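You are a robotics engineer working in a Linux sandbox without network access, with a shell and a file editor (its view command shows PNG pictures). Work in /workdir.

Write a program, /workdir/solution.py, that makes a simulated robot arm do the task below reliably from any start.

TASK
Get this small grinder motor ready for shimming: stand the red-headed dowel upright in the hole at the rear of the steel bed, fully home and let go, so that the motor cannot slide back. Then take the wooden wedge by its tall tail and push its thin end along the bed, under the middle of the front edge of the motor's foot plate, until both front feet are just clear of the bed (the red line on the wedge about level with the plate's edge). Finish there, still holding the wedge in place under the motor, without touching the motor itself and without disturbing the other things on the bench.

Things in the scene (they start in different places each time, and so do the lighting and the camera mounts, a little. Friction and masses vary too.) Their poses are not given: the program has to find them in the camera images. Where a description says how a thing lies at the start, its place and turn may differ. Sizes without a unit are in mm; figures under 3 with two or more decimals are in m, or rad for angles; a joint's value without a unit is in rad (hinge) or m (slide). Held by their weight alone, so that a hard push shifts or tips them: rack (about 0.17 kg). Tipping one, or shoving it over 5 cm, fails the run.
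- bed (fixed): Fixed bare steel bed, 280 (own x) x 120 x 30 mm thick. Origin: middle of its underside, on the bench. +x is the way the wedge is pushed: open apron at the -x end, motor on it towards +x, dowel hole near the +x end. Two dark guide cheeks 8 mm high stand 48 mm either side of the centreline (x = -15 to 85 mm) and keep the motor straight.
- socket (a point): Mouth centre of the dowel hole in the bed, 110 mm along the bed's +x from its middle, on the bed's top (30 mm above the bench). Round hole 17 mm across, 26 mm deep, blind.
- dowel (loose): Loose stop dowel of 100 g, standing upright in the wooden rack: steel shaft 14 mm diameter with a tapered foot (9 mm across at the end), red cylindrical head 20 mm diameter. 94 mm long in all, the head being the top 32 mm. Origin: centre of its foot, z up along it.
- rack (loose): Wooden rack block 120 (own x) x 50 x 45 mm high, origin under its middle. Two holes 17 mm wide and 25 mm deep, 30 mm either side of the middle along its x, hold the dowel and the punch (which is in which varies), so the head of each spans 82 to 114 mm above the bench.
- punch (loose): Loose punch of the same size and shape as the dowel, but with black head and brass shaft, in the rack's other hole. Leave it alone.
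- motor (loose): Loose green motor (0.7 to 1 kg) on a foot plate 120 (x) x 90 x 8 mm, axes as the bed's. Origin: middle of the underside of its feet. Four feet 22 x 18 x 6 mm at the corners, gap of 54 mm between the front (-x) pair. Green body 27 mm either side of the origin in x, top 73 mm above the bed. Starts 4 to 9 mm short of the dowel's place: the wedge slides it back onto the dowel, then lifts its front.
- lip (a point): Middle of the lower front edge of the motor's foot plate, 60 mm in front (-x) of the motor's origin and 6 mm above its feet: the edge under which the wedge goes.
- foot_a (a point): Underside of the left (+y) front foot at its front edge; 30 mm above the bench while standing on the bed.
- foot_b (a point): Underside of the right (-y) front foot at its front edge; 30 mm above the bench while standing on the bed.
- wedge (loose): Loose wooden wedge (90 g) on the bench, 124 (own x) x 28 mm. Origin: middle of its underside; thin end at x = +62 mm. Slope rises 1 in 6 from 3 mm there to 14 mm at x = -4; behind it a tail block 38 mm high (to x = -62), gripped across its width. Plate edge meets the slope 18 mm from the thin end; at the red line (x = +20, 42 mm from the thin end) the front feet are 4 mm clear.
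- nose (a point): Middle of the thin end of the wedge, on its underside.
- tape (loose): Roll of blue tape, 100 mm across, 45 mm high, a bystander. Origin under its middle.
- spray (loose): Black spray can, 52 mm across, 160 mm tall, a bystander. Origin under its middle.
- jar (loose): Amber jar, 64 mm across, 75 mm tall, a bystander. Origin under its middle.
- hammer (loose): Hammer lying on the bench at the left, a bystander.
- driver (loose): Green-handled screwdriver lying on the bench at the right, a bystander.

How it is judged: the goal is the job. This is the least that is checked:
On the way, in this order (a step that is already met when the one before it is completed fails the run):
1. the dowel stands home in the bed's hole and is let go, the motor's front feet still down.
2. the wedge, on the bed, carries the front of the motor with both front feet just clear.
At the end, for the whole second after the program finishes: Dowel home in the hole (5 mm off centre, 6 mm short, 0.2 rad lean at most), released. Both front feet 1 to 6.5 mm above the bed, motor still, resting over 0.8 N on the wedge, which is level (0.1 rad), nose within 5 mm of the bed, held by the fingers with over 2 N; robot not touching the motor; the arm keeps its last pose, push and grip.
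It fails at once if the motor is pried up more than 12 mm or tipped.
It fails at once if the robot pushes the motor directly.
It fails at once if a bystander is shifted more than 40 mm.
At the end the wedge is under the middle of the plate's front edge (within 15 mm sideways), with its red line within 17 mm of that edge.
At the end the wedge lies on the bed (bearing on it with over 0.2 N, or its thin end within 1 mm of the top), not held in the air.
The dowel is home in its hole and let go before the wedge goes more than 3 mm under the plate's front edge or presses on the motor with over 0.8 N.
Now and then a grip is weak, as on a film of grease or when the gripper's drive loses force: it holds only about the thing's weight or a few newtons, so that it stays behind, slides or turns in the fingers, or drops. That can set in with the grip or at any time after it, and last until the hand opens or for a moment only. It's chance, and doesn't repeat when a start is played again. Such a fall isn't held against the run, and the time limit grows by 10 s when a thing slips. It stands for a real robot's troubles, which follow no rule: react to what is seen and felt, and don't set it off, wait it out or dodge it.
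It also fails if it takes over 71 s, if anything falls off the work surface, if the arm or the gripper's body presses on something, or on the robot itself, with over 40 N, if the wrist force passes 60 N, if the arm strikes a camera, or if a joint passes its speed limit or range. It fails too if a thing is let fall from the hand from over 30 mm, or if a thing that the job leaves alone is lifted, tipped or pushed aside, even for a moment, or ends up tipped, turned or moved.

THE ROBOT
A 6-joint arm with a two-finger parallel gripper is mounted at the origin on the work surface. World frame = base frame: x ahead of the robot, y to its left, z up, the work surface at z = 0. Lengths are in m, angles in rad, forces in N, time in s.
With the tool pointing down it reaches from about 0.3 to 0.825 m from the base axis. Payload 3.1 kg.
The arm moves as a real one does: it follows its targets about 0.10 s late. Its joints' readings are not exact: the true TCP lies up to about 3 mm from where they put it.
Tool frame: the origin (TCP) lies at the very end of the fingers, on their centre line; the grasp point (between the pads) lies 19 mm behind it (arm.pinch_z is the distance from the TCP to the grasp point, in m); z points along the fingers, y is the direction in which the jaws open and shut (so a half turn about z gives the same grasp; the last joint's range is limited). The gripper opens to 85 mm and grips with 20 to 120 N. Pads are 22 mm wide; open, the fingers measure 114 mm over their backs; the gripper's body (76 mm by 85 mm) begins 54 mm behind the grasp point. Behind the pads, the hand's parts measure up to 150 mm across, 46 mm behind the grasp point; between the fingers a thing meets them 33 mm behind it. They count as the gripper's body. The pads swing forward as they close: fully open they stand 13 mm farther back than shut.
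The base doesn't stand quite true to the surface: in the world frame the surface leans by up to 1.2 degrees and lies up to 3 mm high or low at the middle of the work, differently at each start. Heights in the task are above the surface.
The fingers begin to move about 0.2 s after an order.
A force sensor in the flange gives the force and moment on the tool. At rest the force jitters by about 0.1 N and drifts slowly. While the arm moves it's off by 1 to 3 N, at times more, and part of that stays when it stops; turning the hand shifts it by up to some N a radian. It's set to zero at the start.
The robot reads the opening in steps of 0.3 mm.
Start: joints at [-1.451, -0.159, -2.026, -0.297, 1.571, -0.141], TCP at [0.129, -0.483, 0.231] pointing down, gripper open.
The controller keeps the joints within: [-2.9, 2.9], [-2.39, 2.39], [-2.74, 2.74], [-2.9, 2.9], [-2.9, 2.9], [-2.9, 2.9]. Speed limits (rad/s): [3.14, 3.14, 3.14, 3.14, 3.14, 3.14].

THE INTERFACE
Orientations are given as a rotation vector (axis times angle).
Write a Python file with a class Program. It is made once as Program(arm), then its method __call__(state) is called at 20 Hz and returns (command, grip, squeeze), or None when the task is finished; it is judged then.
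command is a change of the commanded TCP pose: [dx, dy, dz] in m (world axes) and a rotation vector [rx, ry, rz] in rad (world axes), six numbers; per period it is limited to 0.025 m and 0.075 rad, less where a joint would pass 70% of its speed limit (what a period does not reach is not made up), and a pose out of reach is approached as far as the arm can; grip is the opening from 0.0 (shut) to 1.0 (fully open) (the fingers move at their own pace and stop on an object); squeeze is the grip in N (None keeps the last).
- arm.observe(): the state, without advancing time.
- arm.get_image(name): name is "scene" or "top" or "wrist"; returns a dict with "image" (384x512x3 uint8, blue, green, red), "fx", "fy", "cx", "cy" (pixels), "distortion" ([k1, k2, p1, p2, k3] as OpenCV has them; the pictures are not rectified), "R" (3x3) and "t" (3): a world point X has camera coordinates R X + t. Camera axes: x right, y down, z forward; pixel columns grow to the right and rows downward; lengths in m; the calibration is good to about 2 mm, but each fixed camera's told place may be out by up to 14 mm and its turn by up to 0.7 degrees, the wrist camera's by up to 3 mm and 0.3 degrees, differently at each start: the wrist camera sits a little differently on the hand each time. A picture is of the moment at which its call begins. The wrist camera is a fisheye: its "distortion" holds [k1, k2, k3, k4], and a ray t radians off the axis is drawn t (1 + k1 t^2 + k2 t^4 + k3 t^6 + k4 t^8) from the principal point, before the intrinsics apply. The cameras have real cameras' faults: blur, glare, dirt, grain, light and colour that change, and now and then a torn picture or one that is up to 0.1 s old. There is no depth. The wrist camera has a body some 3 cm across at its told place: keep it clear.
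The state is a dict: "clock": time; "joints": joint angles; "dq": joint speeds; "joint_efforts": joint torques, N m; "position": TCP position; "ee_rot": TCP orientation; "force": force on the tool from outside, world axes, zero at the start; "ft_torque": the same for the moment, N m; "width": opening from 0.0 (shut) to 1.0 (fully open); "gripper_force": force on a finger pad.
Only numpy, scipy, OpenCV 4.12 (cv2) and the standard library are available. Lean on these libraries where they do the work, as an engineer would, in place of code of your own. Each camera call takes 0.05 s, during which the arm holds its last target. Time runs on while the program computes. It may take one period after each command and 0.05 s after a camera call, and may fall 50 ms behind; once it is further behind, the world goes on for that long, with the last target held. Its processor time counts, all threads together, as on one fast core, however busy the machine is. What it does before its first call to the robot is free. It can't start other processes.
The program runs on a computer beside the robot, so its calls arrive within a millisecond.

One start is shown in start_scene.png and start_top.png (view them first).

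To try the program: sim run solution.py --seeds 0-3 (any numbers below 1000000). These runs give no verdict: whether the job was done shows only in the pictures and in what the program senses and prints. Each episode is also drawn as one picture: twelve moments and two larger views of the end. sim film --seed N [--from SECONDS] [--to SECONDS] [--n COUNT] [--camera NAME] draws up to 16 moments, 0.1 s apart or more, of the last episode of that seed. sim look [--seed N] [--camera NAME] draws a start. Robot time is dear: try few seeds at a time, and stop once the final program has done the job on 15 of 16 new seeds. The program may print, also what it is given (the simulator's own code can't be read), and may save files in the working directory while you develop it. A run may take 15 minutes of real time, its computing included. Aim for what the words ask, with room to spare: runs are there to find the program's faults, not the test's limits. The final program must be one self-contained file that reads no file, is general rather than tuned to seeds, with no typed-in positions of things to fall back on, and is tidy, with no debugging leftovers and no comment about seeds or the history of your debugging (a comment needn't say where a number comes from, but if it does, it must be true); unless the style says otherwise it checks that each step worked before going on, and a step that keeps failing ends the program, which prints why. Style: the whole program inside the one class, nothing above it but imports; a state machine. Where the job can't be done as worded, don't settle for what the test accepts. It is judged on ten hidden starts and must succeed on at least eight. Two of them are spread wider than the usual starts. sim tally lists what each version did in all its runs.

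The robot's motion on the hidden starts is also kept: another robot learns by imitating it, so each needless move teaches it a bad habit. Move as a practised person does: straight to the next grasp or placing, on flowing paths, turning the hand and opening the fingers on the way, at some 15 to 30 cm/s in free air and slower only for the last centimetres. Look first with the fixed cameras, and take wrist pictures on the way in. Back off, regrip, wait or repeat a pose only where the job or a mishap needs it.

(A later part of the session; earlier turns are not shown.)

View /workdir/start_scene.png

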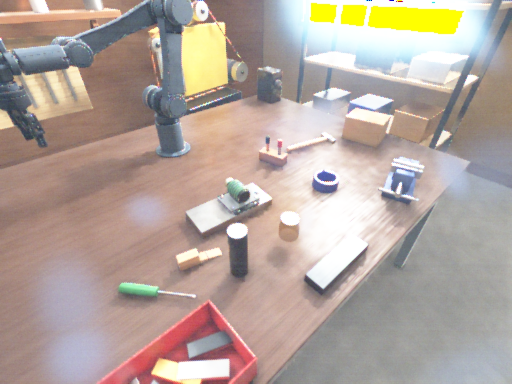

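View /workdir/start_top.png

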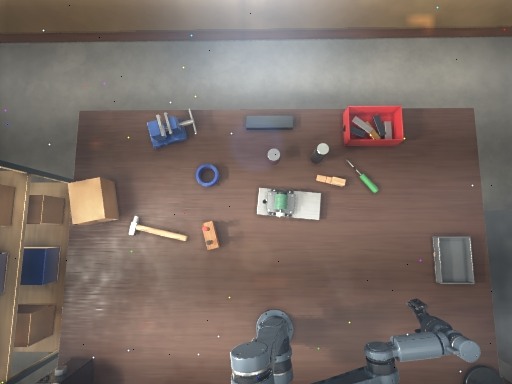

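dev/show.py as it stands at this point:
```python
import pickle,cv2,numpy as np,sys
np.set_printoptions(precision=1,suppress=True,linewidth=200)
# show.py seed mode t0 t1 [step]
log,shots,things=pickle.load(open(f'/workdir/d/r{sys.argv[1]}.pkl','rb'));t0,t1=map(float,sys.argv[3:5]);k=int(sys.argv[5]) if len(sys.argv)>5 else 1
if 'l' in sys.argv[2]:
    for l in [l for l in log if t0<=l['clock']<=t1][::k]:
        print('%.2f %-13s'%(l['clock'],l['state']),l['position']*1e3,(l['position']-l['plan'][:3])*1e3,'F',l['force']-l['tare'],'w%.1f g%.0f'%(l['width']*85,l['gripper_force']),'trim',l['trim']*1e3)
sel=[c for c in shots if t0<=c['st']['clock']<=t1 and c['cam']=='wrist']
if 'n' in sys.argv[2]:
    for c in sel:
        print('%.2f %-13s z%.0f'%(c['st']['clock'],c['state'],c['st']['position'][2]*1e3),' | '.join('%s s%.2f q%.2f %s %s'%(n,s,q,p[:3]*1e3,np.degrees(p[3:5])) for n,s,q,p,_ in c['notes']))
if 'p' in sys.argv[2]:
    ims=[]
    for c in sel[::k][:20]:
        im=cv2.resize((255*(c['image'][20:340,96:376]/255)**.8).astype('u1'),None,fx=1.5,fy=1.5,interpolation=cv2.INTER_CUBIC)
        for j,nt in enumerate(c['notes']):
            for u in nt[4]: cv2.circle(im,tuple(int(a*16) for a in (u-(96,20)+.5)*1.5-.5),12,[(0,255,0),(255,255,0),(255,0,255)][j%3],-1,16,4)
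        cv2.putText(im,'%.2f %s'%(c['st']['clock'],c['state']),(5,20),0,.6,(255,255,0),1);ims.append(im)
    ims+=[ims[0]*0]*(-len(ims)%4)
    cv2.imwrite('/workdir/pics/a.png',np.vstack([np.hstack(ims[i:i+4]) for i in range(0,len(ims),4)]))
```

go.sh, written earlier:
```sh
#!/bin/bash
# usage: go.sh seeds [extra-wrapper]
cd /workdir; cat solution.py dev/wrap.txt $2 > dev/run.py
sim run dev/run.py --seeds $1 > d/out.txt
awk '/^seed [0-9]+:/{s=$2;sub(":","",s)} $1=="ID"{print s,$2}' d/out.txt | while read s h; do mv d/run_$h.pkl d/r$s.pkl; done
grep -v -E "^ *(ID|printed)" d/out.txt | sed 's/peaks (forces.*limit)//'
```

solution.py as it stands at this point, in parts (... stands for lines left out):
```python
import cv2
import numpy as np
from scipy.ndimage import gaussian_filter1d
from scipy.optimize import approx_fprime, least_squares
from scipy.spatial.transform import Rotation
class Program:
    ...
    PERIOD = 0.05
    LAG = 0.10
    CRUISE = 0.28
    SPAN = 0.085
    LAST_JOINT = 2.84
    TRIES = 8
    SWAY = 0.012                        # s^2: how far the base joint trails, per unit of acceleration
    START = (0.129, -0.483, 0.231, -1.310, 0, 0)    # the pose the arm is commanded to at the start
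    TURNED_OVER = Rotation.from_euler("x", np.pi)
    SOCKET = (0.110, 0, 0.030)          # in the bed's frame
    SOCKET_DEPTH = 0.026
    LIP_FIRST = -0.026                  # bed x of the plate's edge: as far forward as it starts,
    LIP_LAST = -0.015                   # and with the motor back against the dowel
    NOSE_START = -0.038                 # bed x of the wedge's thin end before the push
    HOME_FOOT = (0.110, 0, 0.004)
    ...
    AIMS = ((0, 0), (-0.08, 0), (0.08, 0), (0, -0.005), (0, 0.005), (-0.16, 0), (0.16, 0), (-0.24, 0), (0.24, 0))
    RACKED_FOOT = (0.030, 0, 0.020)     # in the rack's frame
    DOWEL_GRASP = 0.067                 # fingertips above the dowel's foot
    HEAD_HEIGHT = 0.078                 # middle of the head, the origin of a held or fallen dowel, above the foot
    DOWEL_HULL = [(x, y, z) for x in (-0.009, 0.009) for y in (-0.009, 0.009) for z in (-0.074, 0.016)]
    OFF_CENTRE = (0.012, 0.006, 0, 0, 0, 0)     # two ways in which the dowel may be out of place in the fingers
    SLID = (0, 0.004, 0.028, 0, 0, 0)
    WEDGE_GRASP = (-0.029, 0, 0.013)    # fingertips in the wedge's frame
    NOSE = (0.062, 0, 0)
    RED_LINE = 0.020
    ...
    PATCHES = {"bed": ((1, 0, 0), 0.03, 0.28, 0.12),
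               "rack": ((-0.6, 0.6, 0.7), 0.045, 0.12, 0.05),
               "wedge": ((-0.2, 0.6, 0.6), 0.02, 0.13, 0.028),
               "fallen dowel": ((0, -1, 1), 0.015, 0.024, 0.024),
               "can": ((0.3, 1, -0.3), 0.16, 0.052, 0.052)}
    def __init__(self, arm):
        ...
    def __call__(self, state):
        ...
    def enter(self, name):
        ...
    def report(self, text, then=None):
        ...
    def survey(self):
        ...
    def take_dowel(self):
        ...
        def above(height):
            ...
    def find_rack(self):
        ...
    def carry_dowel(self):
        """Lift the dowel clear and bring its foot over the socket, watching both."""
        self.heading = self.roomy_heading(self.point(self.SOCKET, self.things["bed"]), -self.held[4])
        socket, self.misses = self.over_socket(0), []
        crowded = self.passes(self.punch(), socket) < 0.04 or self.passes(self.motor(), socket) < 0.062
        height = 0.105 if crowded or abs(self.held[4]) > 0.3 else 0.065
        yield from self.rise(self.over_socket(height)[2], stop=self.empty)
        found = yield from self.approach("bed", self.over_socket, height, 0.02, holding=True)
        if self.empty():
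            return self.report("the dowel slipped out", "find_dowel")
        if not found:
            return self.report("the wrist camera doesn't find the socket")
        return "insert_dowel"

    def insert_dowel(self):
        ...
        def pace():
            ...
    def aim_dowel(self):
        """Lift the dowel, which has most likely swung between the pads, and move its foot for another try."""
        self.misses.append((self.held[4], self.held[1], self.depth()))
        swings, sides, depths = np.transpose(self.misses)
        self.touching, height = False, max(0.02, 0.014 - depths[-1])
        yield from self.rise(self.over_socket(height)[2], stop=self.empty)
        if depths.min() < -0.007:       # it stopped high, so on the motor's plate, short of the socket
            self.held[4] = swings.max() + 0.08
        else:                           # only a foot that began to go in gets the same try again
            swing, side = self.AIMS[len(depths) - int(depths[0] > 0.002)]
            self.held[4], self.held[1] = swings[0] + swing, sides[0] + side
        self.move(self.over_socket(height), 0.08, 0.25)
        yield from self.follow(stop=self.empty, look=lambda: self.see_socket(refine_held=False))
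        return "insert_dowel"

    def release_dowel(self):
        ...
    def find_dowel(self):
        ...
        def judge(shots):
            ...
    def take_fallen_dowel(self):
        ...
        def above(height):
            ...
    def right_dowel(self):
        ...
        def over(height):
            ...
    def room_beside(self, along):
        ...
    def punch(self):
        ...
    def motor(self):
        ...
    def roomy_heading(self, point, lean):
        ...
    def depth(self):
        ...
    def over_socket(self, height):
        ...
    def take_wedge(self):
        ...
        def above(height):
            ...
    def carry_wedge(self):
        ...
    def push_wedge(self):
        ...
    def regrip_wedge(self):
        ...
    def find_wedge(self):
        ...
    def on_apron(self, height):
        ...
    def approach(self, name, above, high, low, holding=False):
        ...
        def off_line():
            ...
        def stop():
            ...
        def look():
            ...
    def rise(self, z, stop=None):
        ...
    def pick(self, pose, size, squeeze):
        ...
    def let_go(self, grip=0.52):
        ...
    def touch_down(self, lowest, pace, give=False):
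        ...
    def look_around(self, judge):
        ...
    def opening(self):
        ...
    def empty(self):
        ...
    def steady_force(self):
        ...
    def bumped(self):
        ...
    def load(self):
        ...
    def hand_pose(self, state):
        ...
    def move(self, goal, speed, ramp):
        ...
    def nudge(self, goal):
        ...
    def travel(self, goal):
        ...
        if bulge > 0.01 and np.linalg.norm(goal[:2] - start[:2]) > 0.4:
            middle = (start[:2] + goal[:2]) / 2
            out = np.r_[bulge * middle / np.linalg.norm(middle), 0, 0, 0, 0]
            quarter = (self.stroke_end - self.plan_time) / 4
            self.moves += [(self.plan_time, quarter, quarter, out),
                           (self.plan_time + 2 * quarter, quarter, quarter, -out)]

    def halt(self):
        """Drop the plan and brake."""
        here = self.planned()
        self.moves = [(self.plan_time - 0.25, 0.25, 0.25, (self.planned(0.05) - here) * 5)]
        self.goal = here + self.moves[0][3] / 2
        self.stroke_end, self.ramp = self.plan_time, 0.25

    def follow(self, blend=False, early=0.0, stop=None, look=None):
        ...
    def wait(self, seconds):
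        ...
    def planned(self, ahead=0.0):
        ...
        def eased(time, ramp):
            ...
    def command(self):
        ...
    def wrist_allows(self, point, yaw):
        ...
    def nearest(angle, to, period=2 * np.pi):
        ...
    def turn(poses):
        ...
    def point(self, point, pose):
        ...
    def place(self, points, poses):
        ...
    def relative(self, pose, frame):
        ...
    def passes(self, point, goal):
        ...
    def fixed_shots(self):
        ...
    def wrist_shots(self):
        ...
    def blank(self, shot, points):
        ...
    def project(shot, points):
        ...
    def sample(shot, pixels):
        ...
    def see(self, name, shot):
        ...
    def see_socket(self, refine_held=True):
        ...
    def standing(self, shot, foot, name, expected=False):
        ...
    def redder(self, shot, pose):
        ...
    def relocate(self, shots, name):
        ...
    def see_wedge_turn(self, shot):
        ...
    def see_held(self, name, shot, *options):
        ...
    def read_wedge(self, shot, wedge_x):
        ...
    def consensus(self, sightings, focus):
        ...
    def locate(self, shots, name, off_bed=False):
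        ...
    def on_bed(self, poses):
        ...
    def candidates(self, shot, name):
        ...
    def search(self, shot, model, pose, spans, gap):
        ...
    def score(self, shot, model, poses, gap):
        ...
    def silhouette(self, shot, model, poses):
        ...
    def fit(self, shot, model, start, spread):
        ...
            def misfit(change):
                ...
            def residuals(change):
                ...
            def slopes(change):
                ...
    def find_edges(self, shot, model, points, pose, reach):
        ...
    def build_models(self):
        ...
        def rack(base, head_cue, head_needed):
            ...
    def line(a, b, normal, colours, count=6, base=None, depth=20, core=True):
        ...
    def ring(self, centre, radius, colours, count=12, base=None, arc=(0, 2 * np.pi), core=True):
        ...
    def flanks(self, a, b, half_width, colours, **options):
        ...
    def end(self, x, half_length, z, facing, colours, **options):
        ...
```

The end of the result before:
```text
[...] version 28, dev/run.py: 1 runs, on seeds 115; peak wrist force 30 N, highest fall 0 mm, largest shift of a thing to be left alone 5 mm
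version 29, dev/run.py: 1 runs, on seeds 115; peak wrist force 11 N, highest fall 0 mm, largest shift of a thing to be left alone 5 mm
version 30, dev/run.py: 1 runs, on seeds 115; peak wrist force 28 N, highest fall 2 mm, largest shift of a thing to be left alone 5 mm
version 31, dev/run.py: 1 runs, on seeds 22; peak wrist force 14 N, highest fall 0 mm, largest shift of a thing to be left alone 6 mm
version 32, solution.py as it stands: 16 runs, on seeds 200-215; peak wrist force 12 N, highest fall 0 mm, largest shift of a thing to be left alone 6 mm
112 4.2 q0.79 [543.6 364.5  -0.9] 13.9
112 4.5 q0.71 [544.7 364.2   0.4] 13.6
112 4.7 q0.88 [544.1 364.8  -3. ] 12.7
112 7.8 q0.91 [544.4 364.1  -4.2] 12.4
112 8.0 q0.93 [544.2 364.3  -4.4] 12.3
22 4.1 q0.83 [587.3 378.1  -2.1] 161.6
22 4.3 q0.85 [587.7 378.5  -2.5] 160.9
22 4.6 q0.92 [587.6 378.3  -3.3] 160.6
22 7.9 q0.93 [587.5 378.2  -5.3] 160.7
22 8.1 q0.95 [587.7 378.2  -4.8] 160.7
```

```bash
cd /workdir && cat > dev/idle.py <<'E'
class Program:
    def __init__(s,arm): pass
    def __call__(s,st): return None if st['clock']>4 else ([0]*6,1.0,None)
E
sim run dev/idle.py --seeds 115 | head -2; sim tally | tail -2
```

```text
seed 115: ran (5.35 s)
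  peaks (forces smoothed over 0.04 s; joint_speed as a share of its limit): {'wrist_N': 0.02, 'joint_speed': 0.0}
version 32, solution.py as it stands: 16 runs, on seeds 200-215; peak wrist force 12 N, highest fall 0 mm, largest shift of a thing to be left alone 6 mm
version 33, dev/idle.py: 1 runs, on seeds 115; peak wrist force 0 N, highest fall 0 mm, largest shift of a thing to be left alone 0 mm
```

```bash
cd /workdir && cat solution.py - > dev/half.py <<'E'

Base=Program
class Program(Base):
    def push_wedge(s):
        yield
E
sim run dev/half.py --seeds 115,200 | grep ran; sim tally | tail -2; md5sum solution.py
```

```text
seed 115: ran (19.02 s, 0.23 s of it while the program computed)
seed 200: ran (18.25 s, 0.1 s of it while the program computed)
version 33, dev/idle.py: 1 runs, on seeds 115; peak wrist force 0 N, highest fall 0 mm, largest shift of a thing to be left alone 0 mm
version 34, dev/half.py: 2 runs, on seeds 115,200; peak wrist force 8 N, highest fall 0 mm, largest shift of a thing to be left alone 5 mm
78202b89b85ab1f1e7ea983a1186c75b  solution.py
```

```bash
cd /workdir && cat > dev/rk.txt <<'E'

Base2=Program
class Program(Base2):
    def carry_dowel(s):
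        r0=s.things['rack'].copy();s.tare=s.steady_force()
        def stop():
            return False
        g=Base2.carry_dowel(s)
        while s.now['position'][2]<r0[2]+0.135:
            next(g);yield
        s.halt();yield from s.follow()
        s.move(np.r_[r0[:2]-0.05*np.array([np.cos(s.goal[3]),np.sin(s.goal[3])]),0.22,s.goal[3:]],.1,.4)
        yield from s.follow();yield from s.wait(.3)
        s.wrist_shots();s.fixed_shots();s.fixed_shots()
E
dev/go.sh 115,200 dev/rk.txt | grep ran; sim tally | tail -1
cat > dev/rk.py <<'E'
import pickle,numpy as np,cv2,sys
sys.path.insert(0,'/workdir');from solution import Program as P
p=P(None);rows=[]
for sd in map(int,sys.argv[1:]):
    log,shots,th=pickle.load(open(f'd/r{sd}.pkl','rb'));ims=[]
    for cam in('top','scene'):
        cs=[c for c in shots if c['cam']==cam];u=p.project(cs[0],th['rack'][None,:3]+(0,0,.06))[0].astype(int)
        for g in (cs[:3],cs[3:]):
            im=np.mean([c['image'] for c in g],0)[u[1]-25:u[1]+25,u[0]-25:u[0]+25];im=np.clip(im*90/im.mean(),0,255).astype('u1')
            im=cv2.resize(im,None,fx=7,fy=7,interpolation=cv2.INTER_CUBIC);im[::50,::3]=255;im[::3,::50]=255;ims.append(im)
    rows.append(np.hstack(ims));ims=[]
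    W=[c for c in shots if c['cam']=='wrist']
    for c in ([c for c in W if c['state']=='take_dowel'][-1],W[-1]):
        U=p.project(c,p.place(p.models['rack top']['top'],th['rack']));u=np.clip(U.mean(0).astype(int),(100,60),(412,324))
        im=cv2.resize(c['image'][u[1]-60:u[1]+60,u[0]-100:u[0]+100],None,fx=3.5,fy=3.5,interpolation=cv2.INTER_CUBIC)
        for a in U: cv2.circle(im,tuple(((a-u+(100,60)+.5)*3.5).astype(int)),2,(0,255,0),-1)
        ims.append(im)
    rows.append(np.hstack(ims))
cv2.imwrite('pics/a.png',np.vstack(rows))
E
python3 dev/rk.py 115 200; python3 dev/show.py 115 l 5.2 6.4
```

View /workdir/pics/a.png

```text
seed 115: ran (9.75 s, 0.2 s of it while the program computed)
seed 200: ran (10.19 s, 0.24 s of it while the program computed)
version 35, dev/run.py: 2 runs, on seeds 115,200; peak wrist force 3 N, highest fall 0 mm, largest shift of a thing to be left alone 5 mm
5.20 take_dowel    [434.1 293.3  84.8] [-0.1  0.3  1.4] F [ 1.1 -2.1  0.1] w50.9 g0 trim [-0.  -1.1 -0.4]
5.25 take_dowel    [434.2 293.   84.5] [ 0.  -0.1  1.1] F [ 1.3 -2.1  0.3] w45.2 g0 trim [-0.  -1.  -0.4]
5.30 take_dowel    [434.3 292.8  84.2] [ 0.1 -0.3  0.8] F [ 1.3 -2.   0.5] w37.7 g0 trim [-0.  -0.8 -0.4]
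5.35 take_dowel    [434.3 292.6  84. ] [ 0.1 -0.4  0.6] F [ 1.1 -1.9 -0.2] w30.5 g0 trim [-0.  -0.7 -0.4]
5.40 take_dowel    [434.3 292.6  83.8] [ 0.1 -0.5  0.4] F [ 1.4 -1.7 -0.1] w22.7 g0 trim [-0.  -0.6 -0.4]
5.45 take_dowel    [434.4 292.6  83.9] [ 0.2 -0.5  0.6] F [ 2.1 -1.4  0.8] w19.0 g32 trim [-0.  -0.5 -0.4]
5.50 take_dowel    [434.4 292.5  83.9] [ 0.2 -0.5  0.5] F [ 1.6 -1.9  0.7] w19.0 g32 trim [-0.  -0.4 -0.3]
5.55 carry_dowel   [434.4 292.6  83.9] [ 0.2 -0.5  0.3] F [-0.2 -0.1  1.2] w19.0 g32 trim [-0.  -0.3 -0.3]
5.60 carry_dowel   [434.4 292.5  83.9] [ 0.2 -0.5 -0.6] F [-0.3  0.1  1.3] w19.0 g32 trim [-0.1 -0.3 -0.3]
5.65 carry_dowel   [434.4 292.5  83.9] [ 0.2 -0.5 -3. ] F [0.1 0.1 1.1] w19.0 g32 trim [-0.1 -0.2 -0.3]
5.70 carry_dowel   [434.4 292.6  83.9] [ 0.2 -0.5 -7.3] F [-0.2  0.3  1.4] w19.0 g32 trim [-0.1 -0.1 -0.3]
5.75 carry_dowel   [434.1 292.4  83.9] [ -0.1  -0.6 -13.4] F [1.5 1.6 2.1] w19.0 g32 trim [-0.  -0.1 -0.3]
5.80 carry_dowel   [432.2 291.2  84. ] [ -2.1  -1.8 -20.8] F [ 0.8  0.4 -2.6] w19.0 g32 trim [ 0.1  0.  -0.2]
5.85 carry_dowel   [430.4 290.3  86.2] [ -3.9  -2.8 -26.9] F [-0.8 -0.1 -4.2] w19.0 g31 trim [ 0.3  0.2 -0.2]
5.90 carry_dowel   [430.5 290.4  92.4] [ -3.7  -2.7 -29.3] F [-0.7 -0.5 -2.3] w19.0 g32 trim [ 0.5  0.3 -0.2]
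5.95 carry_dowel   [431.2 290.7 100.4] [ -3.   -2.4 -29.8] F [-1.  -0.2 -2.2] w19.0 g32 trim [ 0.6  0.4 -0.2]
6.00 carry_dowel   [431.7 291.  108.8] [ -2.5  -2.1 -29.8] F [-0.4  0.1 -0.8] w19.0 g32 trim [ 0.7  0.5 -0.1]
6.05 carry_dowel   [432.1 291.2 117.4] [ -2.1  -1.9 -29.8] F [-0.  -0.1 -1.4] w19.0 g32 trim [ 0.7  0.6 -0.1]
6.10 carry_dowel   [432.4 291.3 125.9] [ -1.8  -1.8 -29.7] F [-0.1  0.1 -1.1] w19.0 g32 trim [ 0.8  0.6 -0.1]
6.15 carry_dowel   [432.6 291.4 134.4] [ -1.6  -1.7 -29.5] F [ 0.6  0.5 -1.7] w19.0 g32 trim [ 0.8  0.6 -0.1]
6.20 carry_dowel   [432.7 291.5 142.9] [ -1.5  -1.6 -27.7] F [-0.4  0.9 -1.8] w19.0 g32 trim [ 0.8  0.6 -0.1]
6.25 carry_dowel   [432.9 291.6 151.3] [ -1.3  -1.5 -23.5] F [-0.2  0.4 -1.7] w19.0 g32 trim [ 0.8  0.7 -0.1]
6.30 carry_dowel   [433.2 291.7 159.1] [ -1.   -1.3 -17.5] F [-0.4  0.  -0.5] w19.0 g32 trim [ 0.7  0.7 -0.1]
6.35 carry_dowel   [433.6 291.9 165.4] [ -0.6  -1.1 -11.5] F [-0.2 -0.1 -0.8] w19.0 g32 trim [ 0.7  0.6 -0.1]
6.40 carry_dowel   [433.7 292.  169.4] [-0.5 -1.1 -7.5] F [-0.2  0.3 -0.9] w19.0 g32 trim [ 0.6  0.6 -0. ]
```

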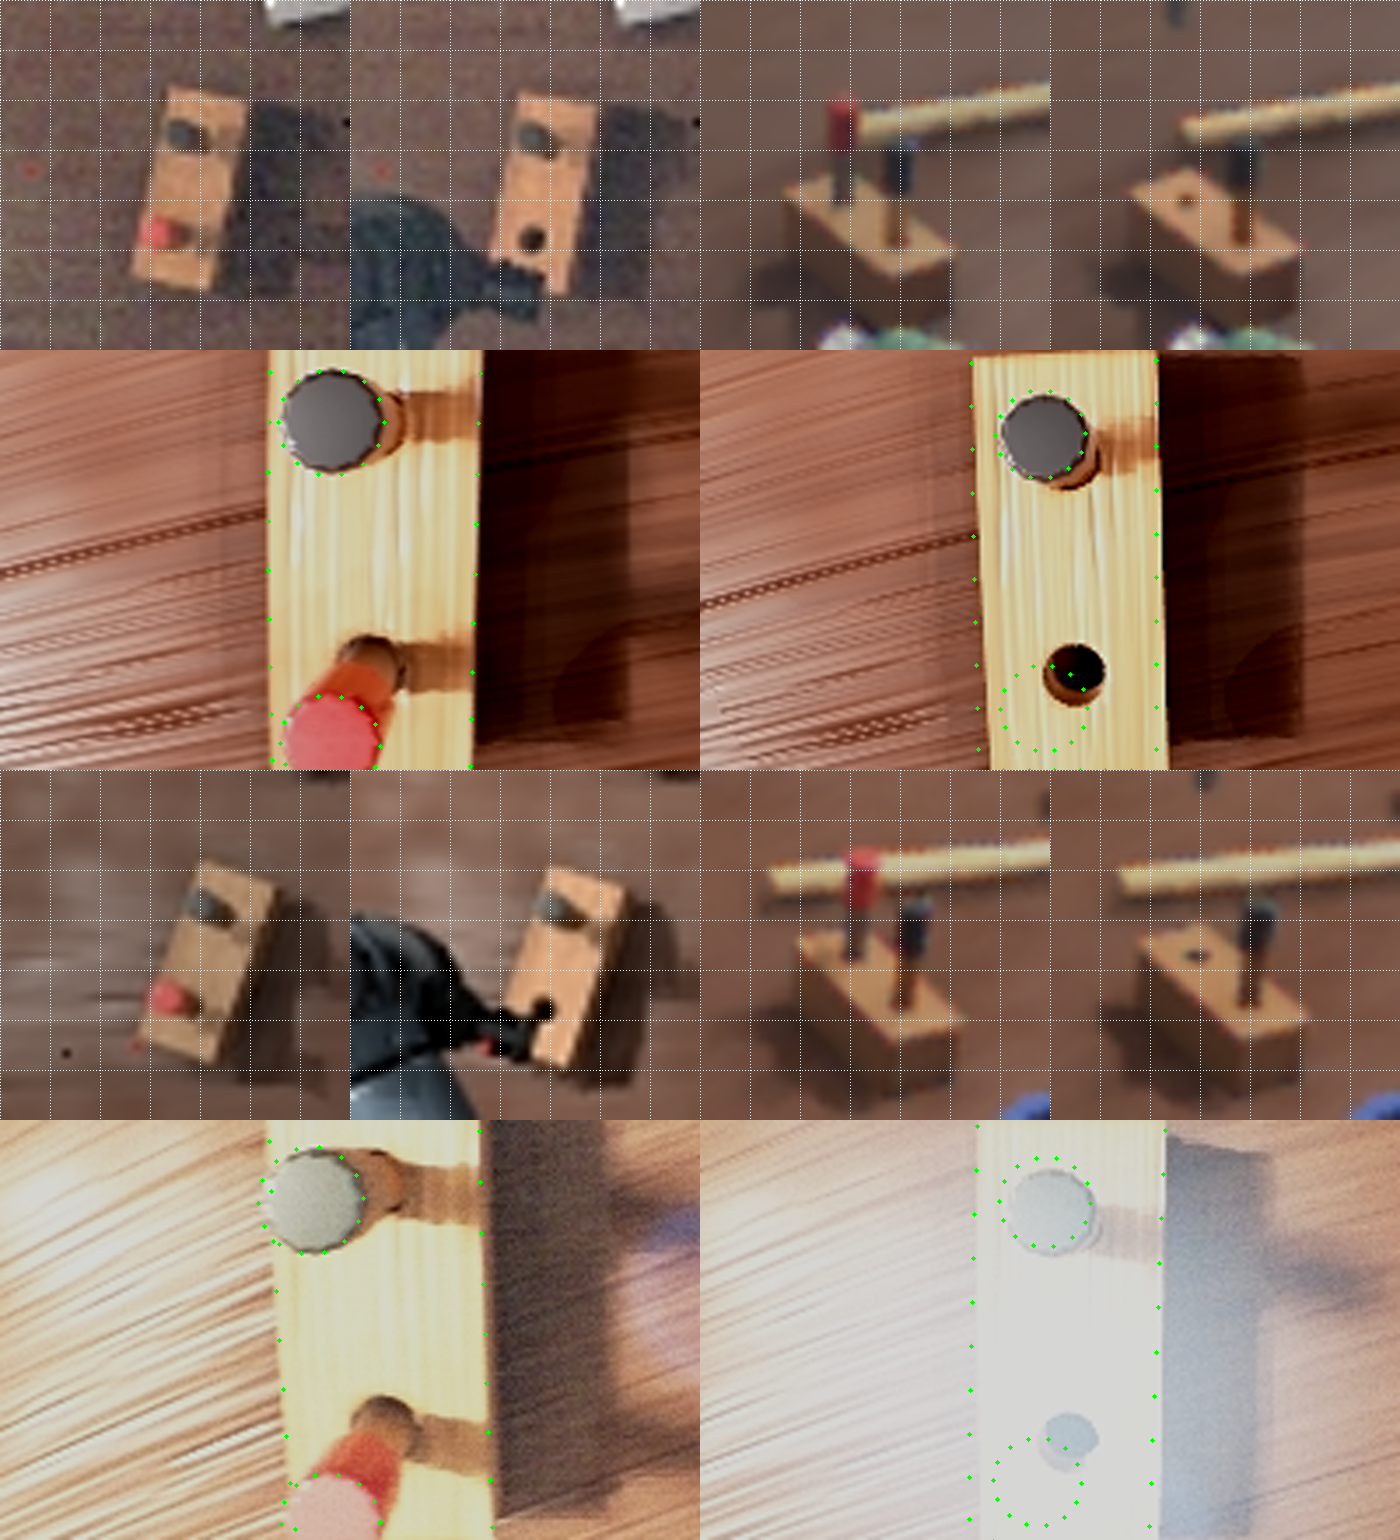

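```bash
cd /workdir && cat > dev/lf.py <<'E'
import pickle,numpy as np,sys
np.set_printoptions(precision=1,suppress=True,linewidth=220)
for i,sd in enumerate(map(int,sys.argv[1:])):
    log,shots,th=pickle.load(open(f'd/r{sd}.pkl','rb'));L=[l for l in log if l['state']=='carry_dowel'][:14];p0=L[0]['position'];r=p0[:2]/np.hypot(*p0[:2]);t=np.array([-r[1],r[0]])
    print(sd,'R%.2f'%np.hypot(*p0[:2]),'rad',np.array([(l['position']-p0)[:2]@r*1e3 for l in L[2:]]),'z',np.array([(l['position']-p0)[2]*1e3 for l in L[4:]]).round(),'tan %.1f'%max(abs((l['position']-p0)[:2]@t*1e3) for l in L[:10]))
    if i==0:
        for l in L[2:10]: print('   ',(l['joints']-L[0]['joints'])*1e3)
E
python3 dev/lf.py 115 200 111 114 49 50 51 33 34 35 37 45 46
```

```text
115 R0.52 rad [-0.  -0.  -0.3 -2.6 -4.6 -4.5 -3.7 -3.1 -2.7 -2.4 -2.2 -2. ] z [-0.  0.  2.  8. 16. 25. 34. 42. 51. 59.] tan 0.4
    [ 0.  0. -0.  0. -0.  0.]
    [ 0.  0. -0.  0. -0. -0.]
    [-0.1 -0.8  0.3  2.7  0.2  0. ]
    [-0.3 -6.4 -0.2 14.9 -0.2  0. ]
    [ -0.4 -16.6   1.3  33.2  -0.3   0. ]
    [ -0.3 -31.4   7.5  54.2  -0.3   0. ]
    [ -0.3 -48.6  16.3  78.8  -0.3   0. ]
    [ -0.3 -66.5  26.2 105.6  -0.3   0.8]
200 R0.63 rad [-0.  -0.  -0.1 -1.8 -4.4 -4.8 -3.9 -3.1 -2.6 -2.3 -2.  -1.7] z [-0.  0.  1.  7. 15. 24. 33. 41. 49. 56.] tan 0.3
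111 R0.64 rad [-0.  -0.  -0.1 -1.7 -4.4 -5.2 -4.4 -3.5 -3.  -2.7 -2.4 -2.3] z [-0.  0.  1.  6. 14. 24. 32. 41. 49. 55.] tan 0.6
114 R0.58 rad [-0.  -0.  -0.2 -2.2 -4.4 -4.8 -4.1 -3.5 -3.  -2.7 -2.5 -2.2] z [-0.  0.  2.  8. 16. 25. 33. 42. 50. 58.] tan 0.6
49 R0.70 rad [-0.1 -0.1 -0.1 -1.4 -4.1 -5.5 -4.7 -3.6 -2.9 -2.7 -2.5 -2.4] z [-0. -0.  0.  4. 12. 22. 31. 40. 48. 57.] tan 0.6
50 R0.64 rad [-0.  -0.  -0.1 -1.7 -4.4 -5.2 -4.3 -3.4 -2.9 -2.6 -2.3 -2.3] z [-0.  0.  1.  6. 15. 24. 32. 41. 49. 56.] tan 0.5
51 R0.68 rad [-0.1 -0.1 -0.1 -1.6 -4.3 -5.5 -4.6 -3.5 -3.  -2.7 -2.5 -2.3] z [-0. -0.  1.  5. 14. 23. 32. 40. 49. 57.] tan 0.4
33 R0.60 rad [ 0.  -0.  -0.4 -2.1 -3.5 -4.3 -4.1 -3.5 -3.  -2.7 -2.5 -2.5] z [-0. -0.  3.  8. 15. 24. 33. 41. 50. 57.] tan 0.3
34 R0.58 rad [-0.  -0.  -0.2 -2.1 -4.5 -4.8 -4.1 -3.4 -3.  -2.6 -2.3 -2. ] z [-0.  0.  2.  8. 16. 24. 33. 41. 50. 57.] tan 0.5
35 R0.58 rad [-0.   0.  -0.2 -2.1 -4.5 -4.8 -3.9 -3.2 -2.8 -2.5 -2.2 -2.2] z [-0.  0.  2.  8. 16. 24. 33. 42. 49. 56.] tan 0.4
37 R0.50 rad [-0.  -0.  -0.5 -2.8 -4.7 -4.7 -4.1 -3.5 -3.  -2.7 -2.3 -1.8] z [ 0.  0.  3.  9. 17. 25. 34. 42. 50. 58.] tan 0.4
45 R0.59 rad [-0.  -0.  -0.2 -2.1 -4.5 -4.8 -4.  -3.3 -2.8 -2.5 -2.1 -1.8] z [-0.  0.  2.  8. 16. 24. 33. 42. 50. 57.] tan 0.4
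46 R0.57 rad [-0.  -0.  -0.2 -2.2 -4.6 -4.8 -4.  -3.3 -2.8 -2.5 -2.2 -1.9] z [-0.  0.  2.  8. 16. 24. 33. 42. 50. 57.] tan 0.6
```

```bash
cd /workdir && cp solution.py dev/v10.py && python3 - <<'E'
s=open('solution.py').read()
def rep(a,b):
    global s
    assert s.count(a)==1,(s.count(a),a)
    s=s.replace(a,b)
rep('''        yield from self.rise(self.over_socket(height)[2], stop=self.empty)
        found =''','''        self.hold_wrist_back()
        yield from self.rise(self.over_socket(height)[2], stop=self.empty)
        found =''')
rep('''    def halt(self):''','''    def hold_wrist_back(self):
        """Keep a lift straight: the wrist joint sets off first, and would draw the fingertips towards the base."""
        x, y = self.goal[:2] / np.hypot(*self.goal[:2])
        roll, pitch, _ = 0.014 * self.turn(self.goal).inv().apply((y, -x, 0))
        self.move(self.goal + (0.004 * x, 0.004 * y, 0, 0, pitch, roll), 0.1, 0.12)

    def halt(self):''')
open('solution.py','w').write(s)
E
dev/go.sh 115,200,49 dev/rk.txt | grep ran; sim tally | tail -1; python3 dev/lf.py 115 200 49
```

```text
seed 115: ran (9.7 s, 0.15 s of it while the program computed)
seed 200: ran (10.16 s, 0.21 s of it while the program computed)
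seed 49: ran (10.47 s, 0.23 s of it while the program computed)
The program as it stands hasn't run.
115 R0.52 rad [ 0.1  0.3  0.3  0.1 -0.7 -0.1  0.9  1.6  2.   2.2  2.4  2.5] z [ 0.  0.  3.  9. 17. 26. 34. 43. 51. 60.] tan 0.4
    [ 0.   0.2 -0.  -0.6 -0.2  0. ]
    [ 0.   0.6 -0.1 -1.9 -0.3 -0. ]
    [ 0.   0.7 -0.2 -2.4 -0.2  0. ]
    [-0.1 -0.3 -0.6 -1.6 -0.3  0. ]
    [-0.3 -8.5  1.2 10.9 -0.3  0.9]
    [ -0.2 -22.6   7.6  30.2  -0.2   1. ]
    [ -0.3 -39.8  16.5  54.1  -0.3   1.2]
    [ -0.2 -57.9  26.1  80.6  -0.3   1.3]
200 R0.63 rad [ 0.   0.4  0.6  0.6 -0.5 -0.4  0.9  1.8  2.2  2.5  2.8  3. ] z [ 0.  0.  1.  7. 16. 25. 33. 42. 50. 57.] tan 0.6
49 R0.70 rad [ 0.1  0.4  0.6  0.6 -0.3 -1.1  0.1  1.5  2.1  2.3  2.4  2.5] z [ 0.  0.  0.  4. 13. 23. 32. 40. 49. 57.] tan 0.7
```

```bash
cd /workdir && sim tally | tail -3; md5sum solution.py; for r in 300-307 308-315; do sim run solution.py --seeds $r | sed 's/peaks (forces.*limit)//' | grep -v -E "printed|drawn"; done; sim tally | tail -1
```

```text
version 35, dev/run.py: 2 runs, on seeds 115,200; peak wrist force 3 N, highest fall 0 mm, largest shift of a thing to be left alone 5 mm
version 36, dev/run.py: 3 runs, on seeds 49,115,200; peak wrist force 3 N, highest fall 0 mm, largest shift of a thing to be left alone 1 mm
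The program as it stands hasn't run.
2bbb8cae23a508bb10f552fcb99414b1  solution.py
seed 300: ran (20.17 s, 0.22 s of it while the program computed)
  : {'wrist_N': 10.21, 'joint_speed': 0.53}
    18.9 s, push_wedge: done: dowel home, wedge held at its red line
seed 301: ran (20.27 s, 0.23 s of it while the program computed)
  : {'wrist_N': 11.33, 'joint_speed': 0.49}
    19.0 s, push_wedge: done: dowel home, wedge held at its red line
seed 302: ran (20.98 s, 0.23 s of it while the program computed)
  : {'wrist_N': 11.53, 'joint_speed': 0.45}
    19.7 s, push_wedge: done: dowel home, wedge held at its red line
seed 303: ran (20.56 s, 0.31 s of it while the program computed)
  : {'wrist_N': 10.5, 'joint_speed': 0.5}
    19.3 s, push_wedge: done: dowel home, wedge held at its red line
seed 304: ran (21.41 s, 0.21 s of it while the program computed)
  : {'wrist_N': 15.7, 'joint_speed': 0.45}
    20.1 s, push_wedge: done: dowel home, wedge held at its red line
seed 305: ran (21.82 s, 0.32 s of it while the program computed)
  : {'wrist_N': 8.2, 'joint_speed': 0.5}
    20.5 s, push_wedge: done: dowel home, wedge held at its red line
seed 306: ran (20.33 s, 0.18 s of it while the program computed)
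  : {'wrist_N': 9.56, 'joint_speed': 0.49}
    19.0 s, push_wedge: done: dowel home, wedge held at its red line
seed 307: ran (21.2 s, 0.2 s of it while the program computed)
  : {'wrist_N': 8.07, 'joint_speed': 0.42}
    19.9 s, push_wedge: done: dowel home, wedge held at its red line
8 run
seed 308: ran (20.28 s, 0.18 s of it while the program computed)
  : {'wrist_N': 6.66, 'joint_speed': 0.51}
    19.0 s, push_wedge: done: dowel home, wedge held at its red line
seed 309: ran (20.72 s, 0.22 s of it while the program computed)
  : {'wrist_N': 12.32, 'joint_speed': 0.51}
    19.4 s, push_wedge: done: dowel home, wedge held at its red line
seed 310: ran (22.07 s, 0.27 s of it while the program computed)
  : {'wrist_N': 11.07, 'joint_speed': 0.44}
    20.8 s, push_wedge: done: dowel home, wedge held at its red line
seed 311: ran (21.72 s, 0.22 s of it while the program computed)
  : {'wrist_N': 9.98, 'joint_speed': 0.49}
    20.4 s, push_wedge: done: dowel home, wedge held at its red line
seed 312: ran (20.01 s, 0.21 s of it while the program computed)
  : {'wrist_N': 11.41, 'joint_speed': 0.49}
    18.7 s, push_wedge: done: dowel home, wedge held at its red line
seed 313: ran (20.87 s, 0.23 s of it while the program computed)
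  : {'wrist_N': 12.61, 'joint_speed': 0.49}
    19.6 s, push_wedge: done: dowel home, wedge held at its red line
seed 314: ran (20.12 s, 0.23 s of it while the program computed)
  : {'wrist_N': 7.38, 'joint_speed': 0.45}
    18.8 s, push_wedge: done: dowel home, wedge held at its red line
seed 315: ran (20.25 s, 0.45 s of it while the program computed)
  : {'wrist_N': 9.04, 'joint_speed': 0.44}
    18.9 s, push_wedge: done: dowel home, wedge held at its red line
8 run
version 37, solution.py as it stands: 16 runs, on seeds 300-315; peak wrist force 16 N, highest fall 0 mm, largest shift of a thing to be left alone 1 mm
```

```bash
cd /workdir && python3 - <<'E'
import cv2,glob,numpy as np
L=[]
for s in range(300,316):
    im=cv2.imread(glob.glob(f'pics/film_*_{s}.png')[0])
    a=np.vstack([cv2.resize(im[790:980,110:410],(420,266),interpolation=cv2.INTER_CUBIC),cv2.resize((255*(im[810:980,740:1050]/255)**.8).astype('u1'),(420,230),interpolation=cv2.INTER_CUBIC)])
    cv2.putText(a,str(s),(4,18),0,.6,(255,255,0),2);L.append(a)
cv2.imwrite('pics/fin.png',np.vstack([np.hstack(L[i:i+4]) for i in range(0,16,4)]))
E
md5sum solution.py; awk 'length>120' solution.py | wc -l; grep -c -i -E "seed|debug|open\(" solution.py
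```

View /workdir/pics/fin.png

```text
2bbb8cae23a508bb10f552fcb99414b1  solution.py
0
0
```

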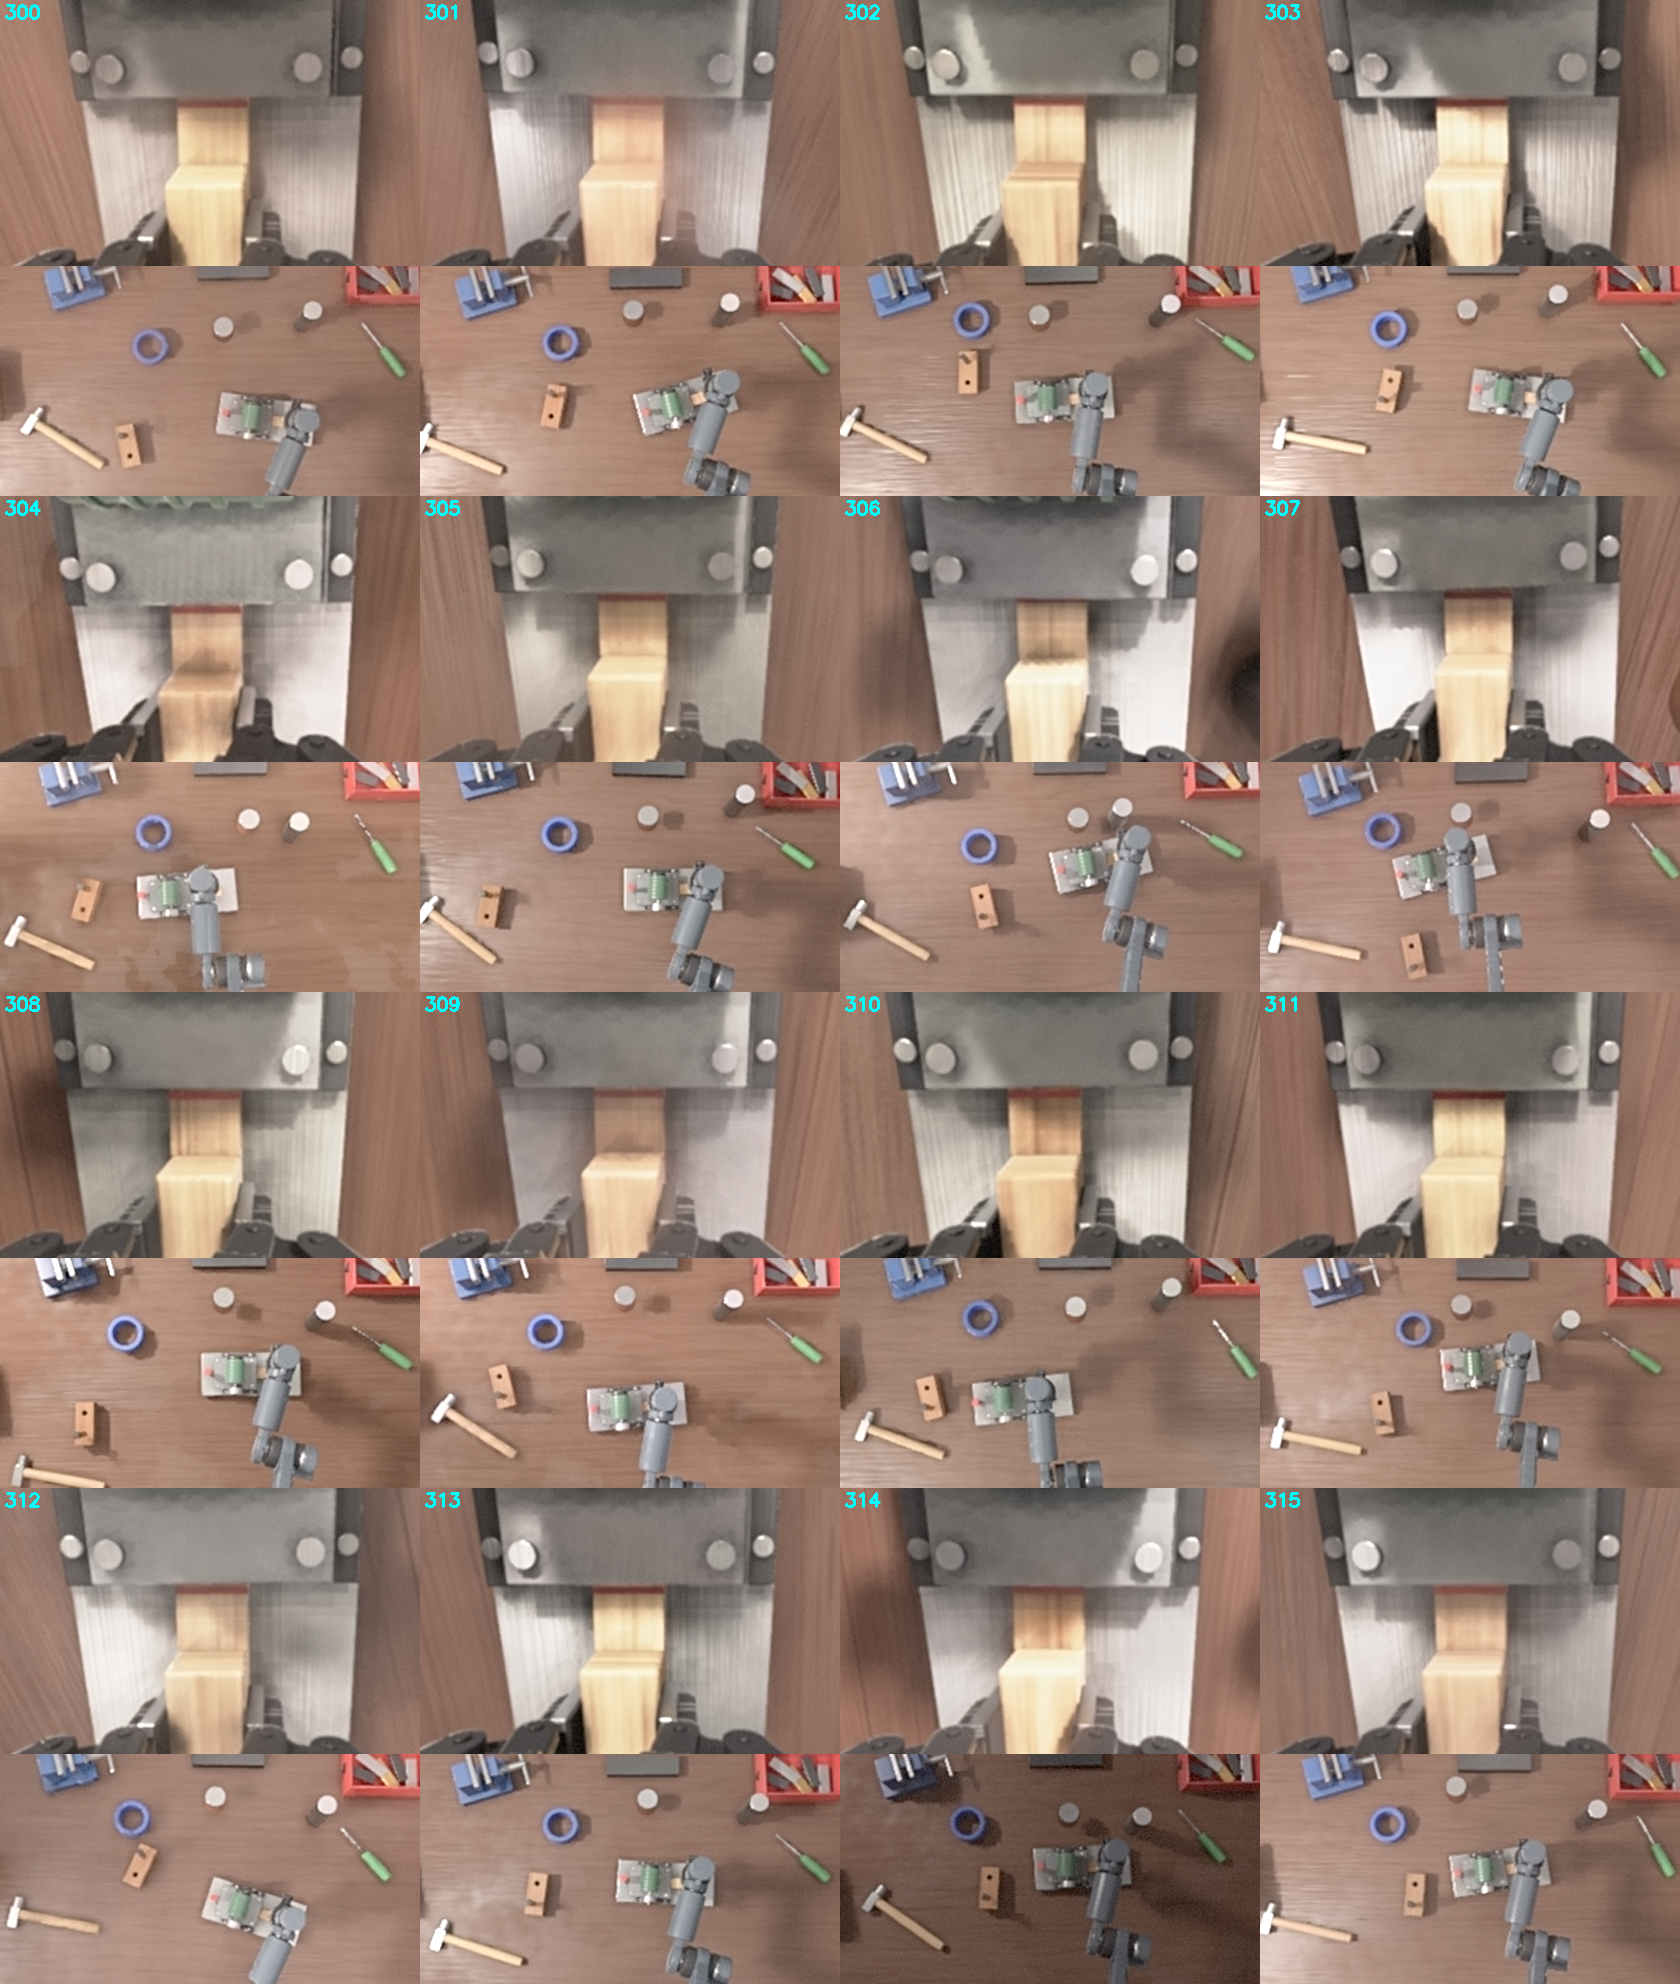

